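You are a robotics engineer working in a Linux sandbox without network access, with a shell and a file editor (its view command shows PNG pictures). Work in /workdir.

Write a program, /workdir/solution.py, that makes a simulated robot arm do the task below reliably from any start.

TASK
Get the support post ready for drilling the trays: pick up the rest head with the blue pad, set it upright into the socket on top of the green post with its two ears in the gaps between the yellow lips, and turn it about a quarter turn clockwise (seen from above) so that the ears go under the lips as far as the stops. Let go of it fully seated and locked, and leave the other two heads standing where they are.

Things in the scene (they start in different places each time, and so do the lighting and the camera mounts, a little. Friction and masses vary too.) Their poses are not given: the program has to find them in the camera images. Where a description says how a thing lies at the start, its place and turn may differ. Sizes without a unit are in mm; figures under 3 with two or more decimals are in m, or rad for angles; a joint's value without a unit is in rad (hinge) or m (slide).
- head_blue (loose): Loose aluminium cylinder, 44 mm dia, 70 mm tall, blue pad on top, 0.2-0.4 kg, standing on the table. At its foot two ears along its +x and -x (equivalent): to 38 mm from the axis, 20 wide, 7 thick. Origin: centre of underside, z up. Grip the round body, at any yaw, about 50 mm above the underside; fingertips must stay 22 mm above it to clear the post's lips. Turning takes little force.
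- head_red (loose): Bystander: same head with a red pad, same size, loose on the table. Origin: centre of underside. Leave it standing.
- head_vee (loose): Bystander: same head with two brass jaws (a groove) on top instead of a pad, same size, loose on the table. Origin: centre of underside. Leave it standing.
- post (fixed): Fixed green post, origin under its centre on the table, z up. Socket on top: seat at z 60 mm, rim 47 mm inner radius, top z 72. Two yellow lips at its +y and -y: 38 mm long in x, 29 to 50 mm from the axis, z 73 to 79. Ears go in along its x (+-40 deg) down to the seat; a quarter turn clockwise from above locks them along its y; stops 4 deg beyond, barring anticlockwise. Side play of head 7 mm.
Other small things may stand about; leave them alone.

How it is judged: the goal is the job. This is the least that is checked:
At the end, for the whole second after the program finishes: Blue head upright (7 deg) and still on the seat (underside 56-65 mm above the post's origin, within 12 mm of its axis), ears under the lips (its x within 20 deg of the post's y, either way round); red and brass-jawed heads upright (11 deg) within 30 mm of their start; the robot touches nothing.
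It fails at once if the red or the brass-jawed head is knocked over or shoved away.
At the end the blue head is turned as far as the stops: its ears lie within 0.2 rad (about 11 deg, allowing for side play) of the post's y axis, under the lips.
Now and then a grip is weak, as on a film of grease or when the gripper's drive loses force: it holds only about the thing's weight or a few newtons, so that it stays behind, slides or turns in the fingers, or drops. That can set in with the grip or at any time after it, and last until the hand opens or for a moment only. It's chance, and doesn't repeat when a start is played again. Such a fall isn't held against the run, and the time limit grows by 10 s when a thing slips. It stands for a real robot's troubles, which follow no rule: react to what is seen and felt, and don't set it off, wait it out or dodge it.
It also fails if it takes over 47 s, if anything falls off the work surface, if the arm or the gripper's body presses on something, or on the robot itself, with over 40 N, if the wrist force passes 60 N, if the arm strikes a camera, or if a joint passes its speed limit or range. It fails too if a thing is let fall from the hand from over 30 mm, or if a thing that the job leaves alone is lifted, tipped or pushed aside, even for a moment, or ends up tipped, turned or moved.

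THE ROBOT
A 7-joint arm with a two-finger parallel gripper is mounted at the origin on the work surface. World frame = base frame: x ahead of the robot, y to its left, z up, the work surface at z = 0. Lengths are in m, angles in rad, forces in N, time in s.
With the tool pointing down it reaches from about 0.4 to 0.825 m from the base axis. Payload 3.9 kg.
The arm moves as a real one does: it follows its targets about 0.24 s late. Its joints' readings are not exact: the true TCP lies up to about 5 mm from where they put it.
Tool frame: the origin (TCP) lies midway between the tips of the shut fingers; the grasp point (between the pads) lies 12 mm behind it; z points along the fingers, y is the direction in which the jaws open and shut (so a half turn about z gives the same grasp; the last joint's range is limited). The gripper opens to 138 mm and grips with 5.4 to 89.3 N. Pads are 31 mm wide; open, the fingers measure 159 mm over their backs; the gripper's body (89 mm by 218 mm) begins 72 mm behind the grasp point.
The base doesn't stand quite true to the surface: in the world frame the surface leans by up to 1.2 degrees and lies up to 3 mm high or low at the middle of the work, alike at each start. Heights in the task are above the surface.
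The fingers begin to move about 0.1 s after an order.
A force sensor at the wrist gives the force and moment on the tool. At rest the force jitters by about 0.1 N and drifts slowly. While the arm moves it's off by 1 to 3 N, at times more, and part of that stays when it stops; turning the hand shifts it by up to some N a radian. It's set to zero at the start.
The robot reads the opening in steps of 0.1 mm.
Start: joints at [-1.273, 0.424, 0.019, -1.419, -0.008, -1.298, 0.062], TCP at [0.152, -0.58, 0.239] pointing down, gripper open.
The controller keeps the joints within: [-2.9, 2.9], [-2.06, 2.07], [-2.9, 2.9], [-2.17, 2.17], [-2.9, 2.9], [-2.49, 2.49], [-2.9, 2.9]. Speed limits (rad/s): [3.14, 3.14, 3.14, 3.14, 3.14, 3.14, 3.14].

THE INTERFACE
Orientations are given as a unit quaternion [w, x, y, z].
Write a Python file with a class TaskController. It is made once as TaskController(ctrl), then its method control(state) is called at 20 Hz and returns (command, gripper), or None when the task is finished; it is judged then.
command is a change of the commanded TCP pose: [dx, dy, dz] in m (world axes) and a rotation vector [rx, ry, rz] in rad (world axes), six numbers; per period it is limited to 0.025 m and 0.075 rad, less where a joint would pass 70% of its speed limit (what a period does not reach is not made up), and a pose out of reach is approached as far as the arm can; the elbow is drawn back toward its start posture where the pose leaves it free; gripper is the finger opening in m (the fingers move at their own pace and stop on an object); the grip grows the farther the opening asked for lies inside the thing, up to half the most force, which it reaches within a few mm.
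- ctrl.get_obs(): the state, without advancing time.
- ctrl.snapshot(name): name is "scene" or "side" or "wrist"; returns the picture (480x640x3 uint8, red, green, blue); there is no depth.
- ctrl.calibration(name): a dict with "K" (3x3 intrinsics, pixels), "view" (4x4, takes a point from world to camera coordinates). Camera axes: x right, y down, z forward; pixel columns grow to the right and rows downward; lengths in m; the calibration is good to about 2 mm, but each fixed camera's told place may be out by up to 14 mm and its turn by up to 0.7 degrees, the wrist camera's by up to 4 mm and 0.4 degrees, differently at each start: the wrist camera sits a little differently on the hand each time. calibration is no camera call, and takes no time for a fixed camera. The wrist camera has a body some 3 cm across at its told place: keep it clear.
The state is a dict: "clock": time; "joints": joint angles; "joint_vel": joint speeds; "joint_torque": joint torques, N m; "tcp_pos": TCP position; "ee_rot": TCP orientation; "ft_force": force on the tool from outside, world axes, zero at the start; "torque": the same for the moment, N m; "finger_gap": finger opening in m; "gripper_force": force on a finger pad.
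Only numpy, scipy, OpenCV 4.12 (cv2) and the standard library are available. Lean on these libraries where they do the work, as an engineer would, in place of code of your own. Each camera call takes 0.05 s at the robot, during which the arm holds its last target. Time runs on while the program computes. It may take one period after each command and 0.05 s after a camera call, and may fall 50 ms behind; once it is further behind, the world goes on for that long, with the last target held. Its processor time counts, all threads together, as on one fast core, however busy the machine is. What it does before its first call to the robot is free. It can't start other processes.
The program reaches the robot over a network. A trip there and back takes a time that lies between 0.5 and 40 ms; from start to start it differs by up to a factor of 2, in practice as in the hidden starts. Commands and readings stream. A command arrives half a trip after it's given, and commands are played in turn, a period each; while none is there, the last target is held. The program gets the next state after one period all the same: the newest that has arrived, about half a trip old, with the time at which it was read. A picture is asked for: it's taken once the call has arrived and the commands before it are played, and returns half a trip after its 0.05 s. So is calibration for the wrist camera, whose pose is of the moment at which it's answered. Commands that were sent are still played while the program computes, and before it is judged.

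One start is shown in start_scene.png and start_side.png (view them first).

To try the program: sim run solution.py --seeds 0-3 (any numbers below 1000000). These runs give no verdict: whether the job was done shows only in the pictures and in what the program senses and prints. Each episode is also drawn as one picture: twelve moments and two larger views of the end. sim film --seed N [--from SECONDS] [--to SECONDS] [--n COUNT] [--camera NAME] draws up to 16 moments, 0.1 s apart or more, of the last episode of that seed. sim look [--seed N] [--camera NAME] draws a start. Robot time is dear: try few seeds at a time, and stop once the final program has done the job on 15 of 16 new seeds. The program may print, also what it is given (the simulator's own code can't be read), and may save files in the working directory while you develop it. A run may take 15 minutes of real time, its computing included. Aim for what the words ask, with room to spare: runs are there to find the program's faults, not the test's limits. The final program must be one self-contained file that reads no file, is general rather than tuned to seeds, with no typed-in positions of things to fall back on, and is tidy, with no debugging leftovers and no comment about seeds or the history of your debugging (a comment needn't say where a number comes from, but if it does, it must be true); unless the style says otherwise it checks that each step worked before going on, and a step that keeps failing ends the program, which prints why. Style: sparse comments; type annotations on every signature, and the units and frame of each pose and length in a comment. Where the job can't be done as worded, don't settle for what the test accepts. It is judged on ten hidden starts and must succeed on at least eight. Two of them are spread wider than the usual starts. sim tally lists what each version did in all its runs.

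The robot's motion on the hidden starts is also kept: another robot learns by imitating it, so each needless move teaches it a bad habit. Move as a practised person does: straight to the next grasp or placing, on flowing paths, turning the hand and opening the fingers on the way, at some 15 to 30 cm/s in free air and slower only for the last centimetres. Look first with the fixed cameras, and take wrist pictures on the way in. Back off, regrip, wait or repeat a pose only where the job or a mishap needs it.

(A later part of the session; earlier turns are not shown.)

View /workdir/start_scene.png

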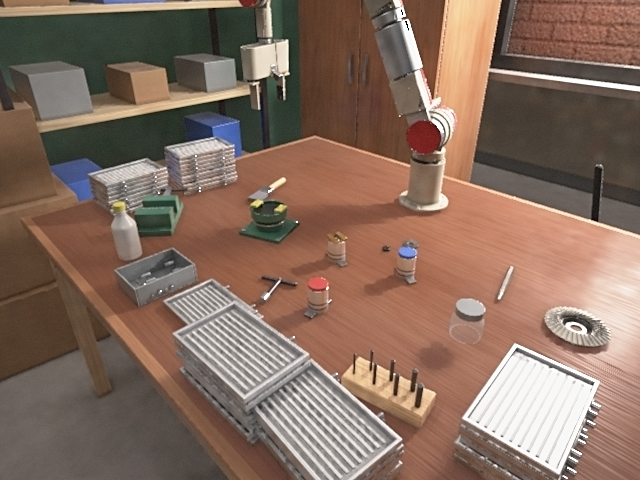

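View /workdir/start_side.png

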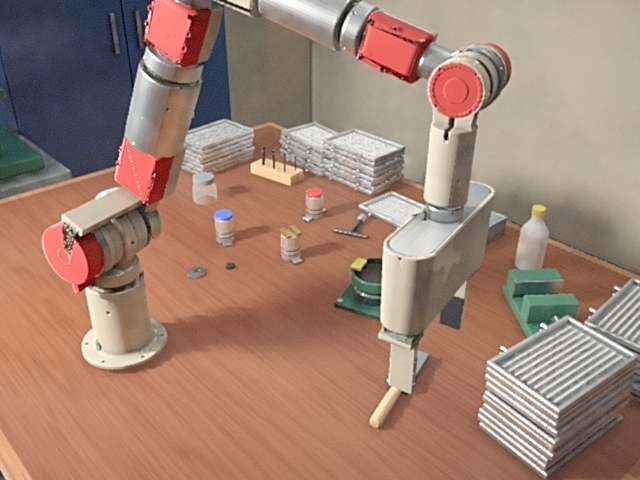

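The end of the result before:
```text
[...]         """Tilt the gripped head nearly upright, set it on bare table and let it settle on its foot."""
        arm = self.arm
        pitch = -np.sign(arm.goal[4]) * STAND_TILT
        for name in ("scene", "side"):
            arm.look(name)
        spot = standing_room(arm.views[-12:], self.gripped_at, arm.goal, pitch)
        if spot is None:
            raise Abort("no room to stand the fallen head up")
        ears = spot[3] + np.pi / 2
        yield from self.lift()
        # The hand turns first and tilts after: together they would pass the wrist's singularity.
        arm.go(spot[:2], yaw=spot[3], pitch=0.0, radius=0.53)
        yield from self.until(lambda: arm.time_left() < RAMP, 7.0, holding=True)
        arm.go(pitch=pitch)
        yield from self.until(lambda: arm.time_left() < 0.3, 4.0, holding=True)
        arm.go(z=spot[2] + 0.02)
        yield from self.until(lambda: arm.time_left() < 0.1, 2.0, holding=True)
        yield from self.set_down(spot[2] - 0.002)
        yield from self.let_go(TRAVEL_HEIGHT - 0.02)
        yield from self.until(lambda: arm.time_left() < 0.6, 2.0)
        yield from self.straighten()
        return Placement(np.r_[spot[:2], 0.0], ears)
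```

View /workdir/pics/film_40_202.png

View /workdir/pics/film_40_203.png

View /workdir/pics/film_40_200.png

View /workdir/pics/film_40_201.png

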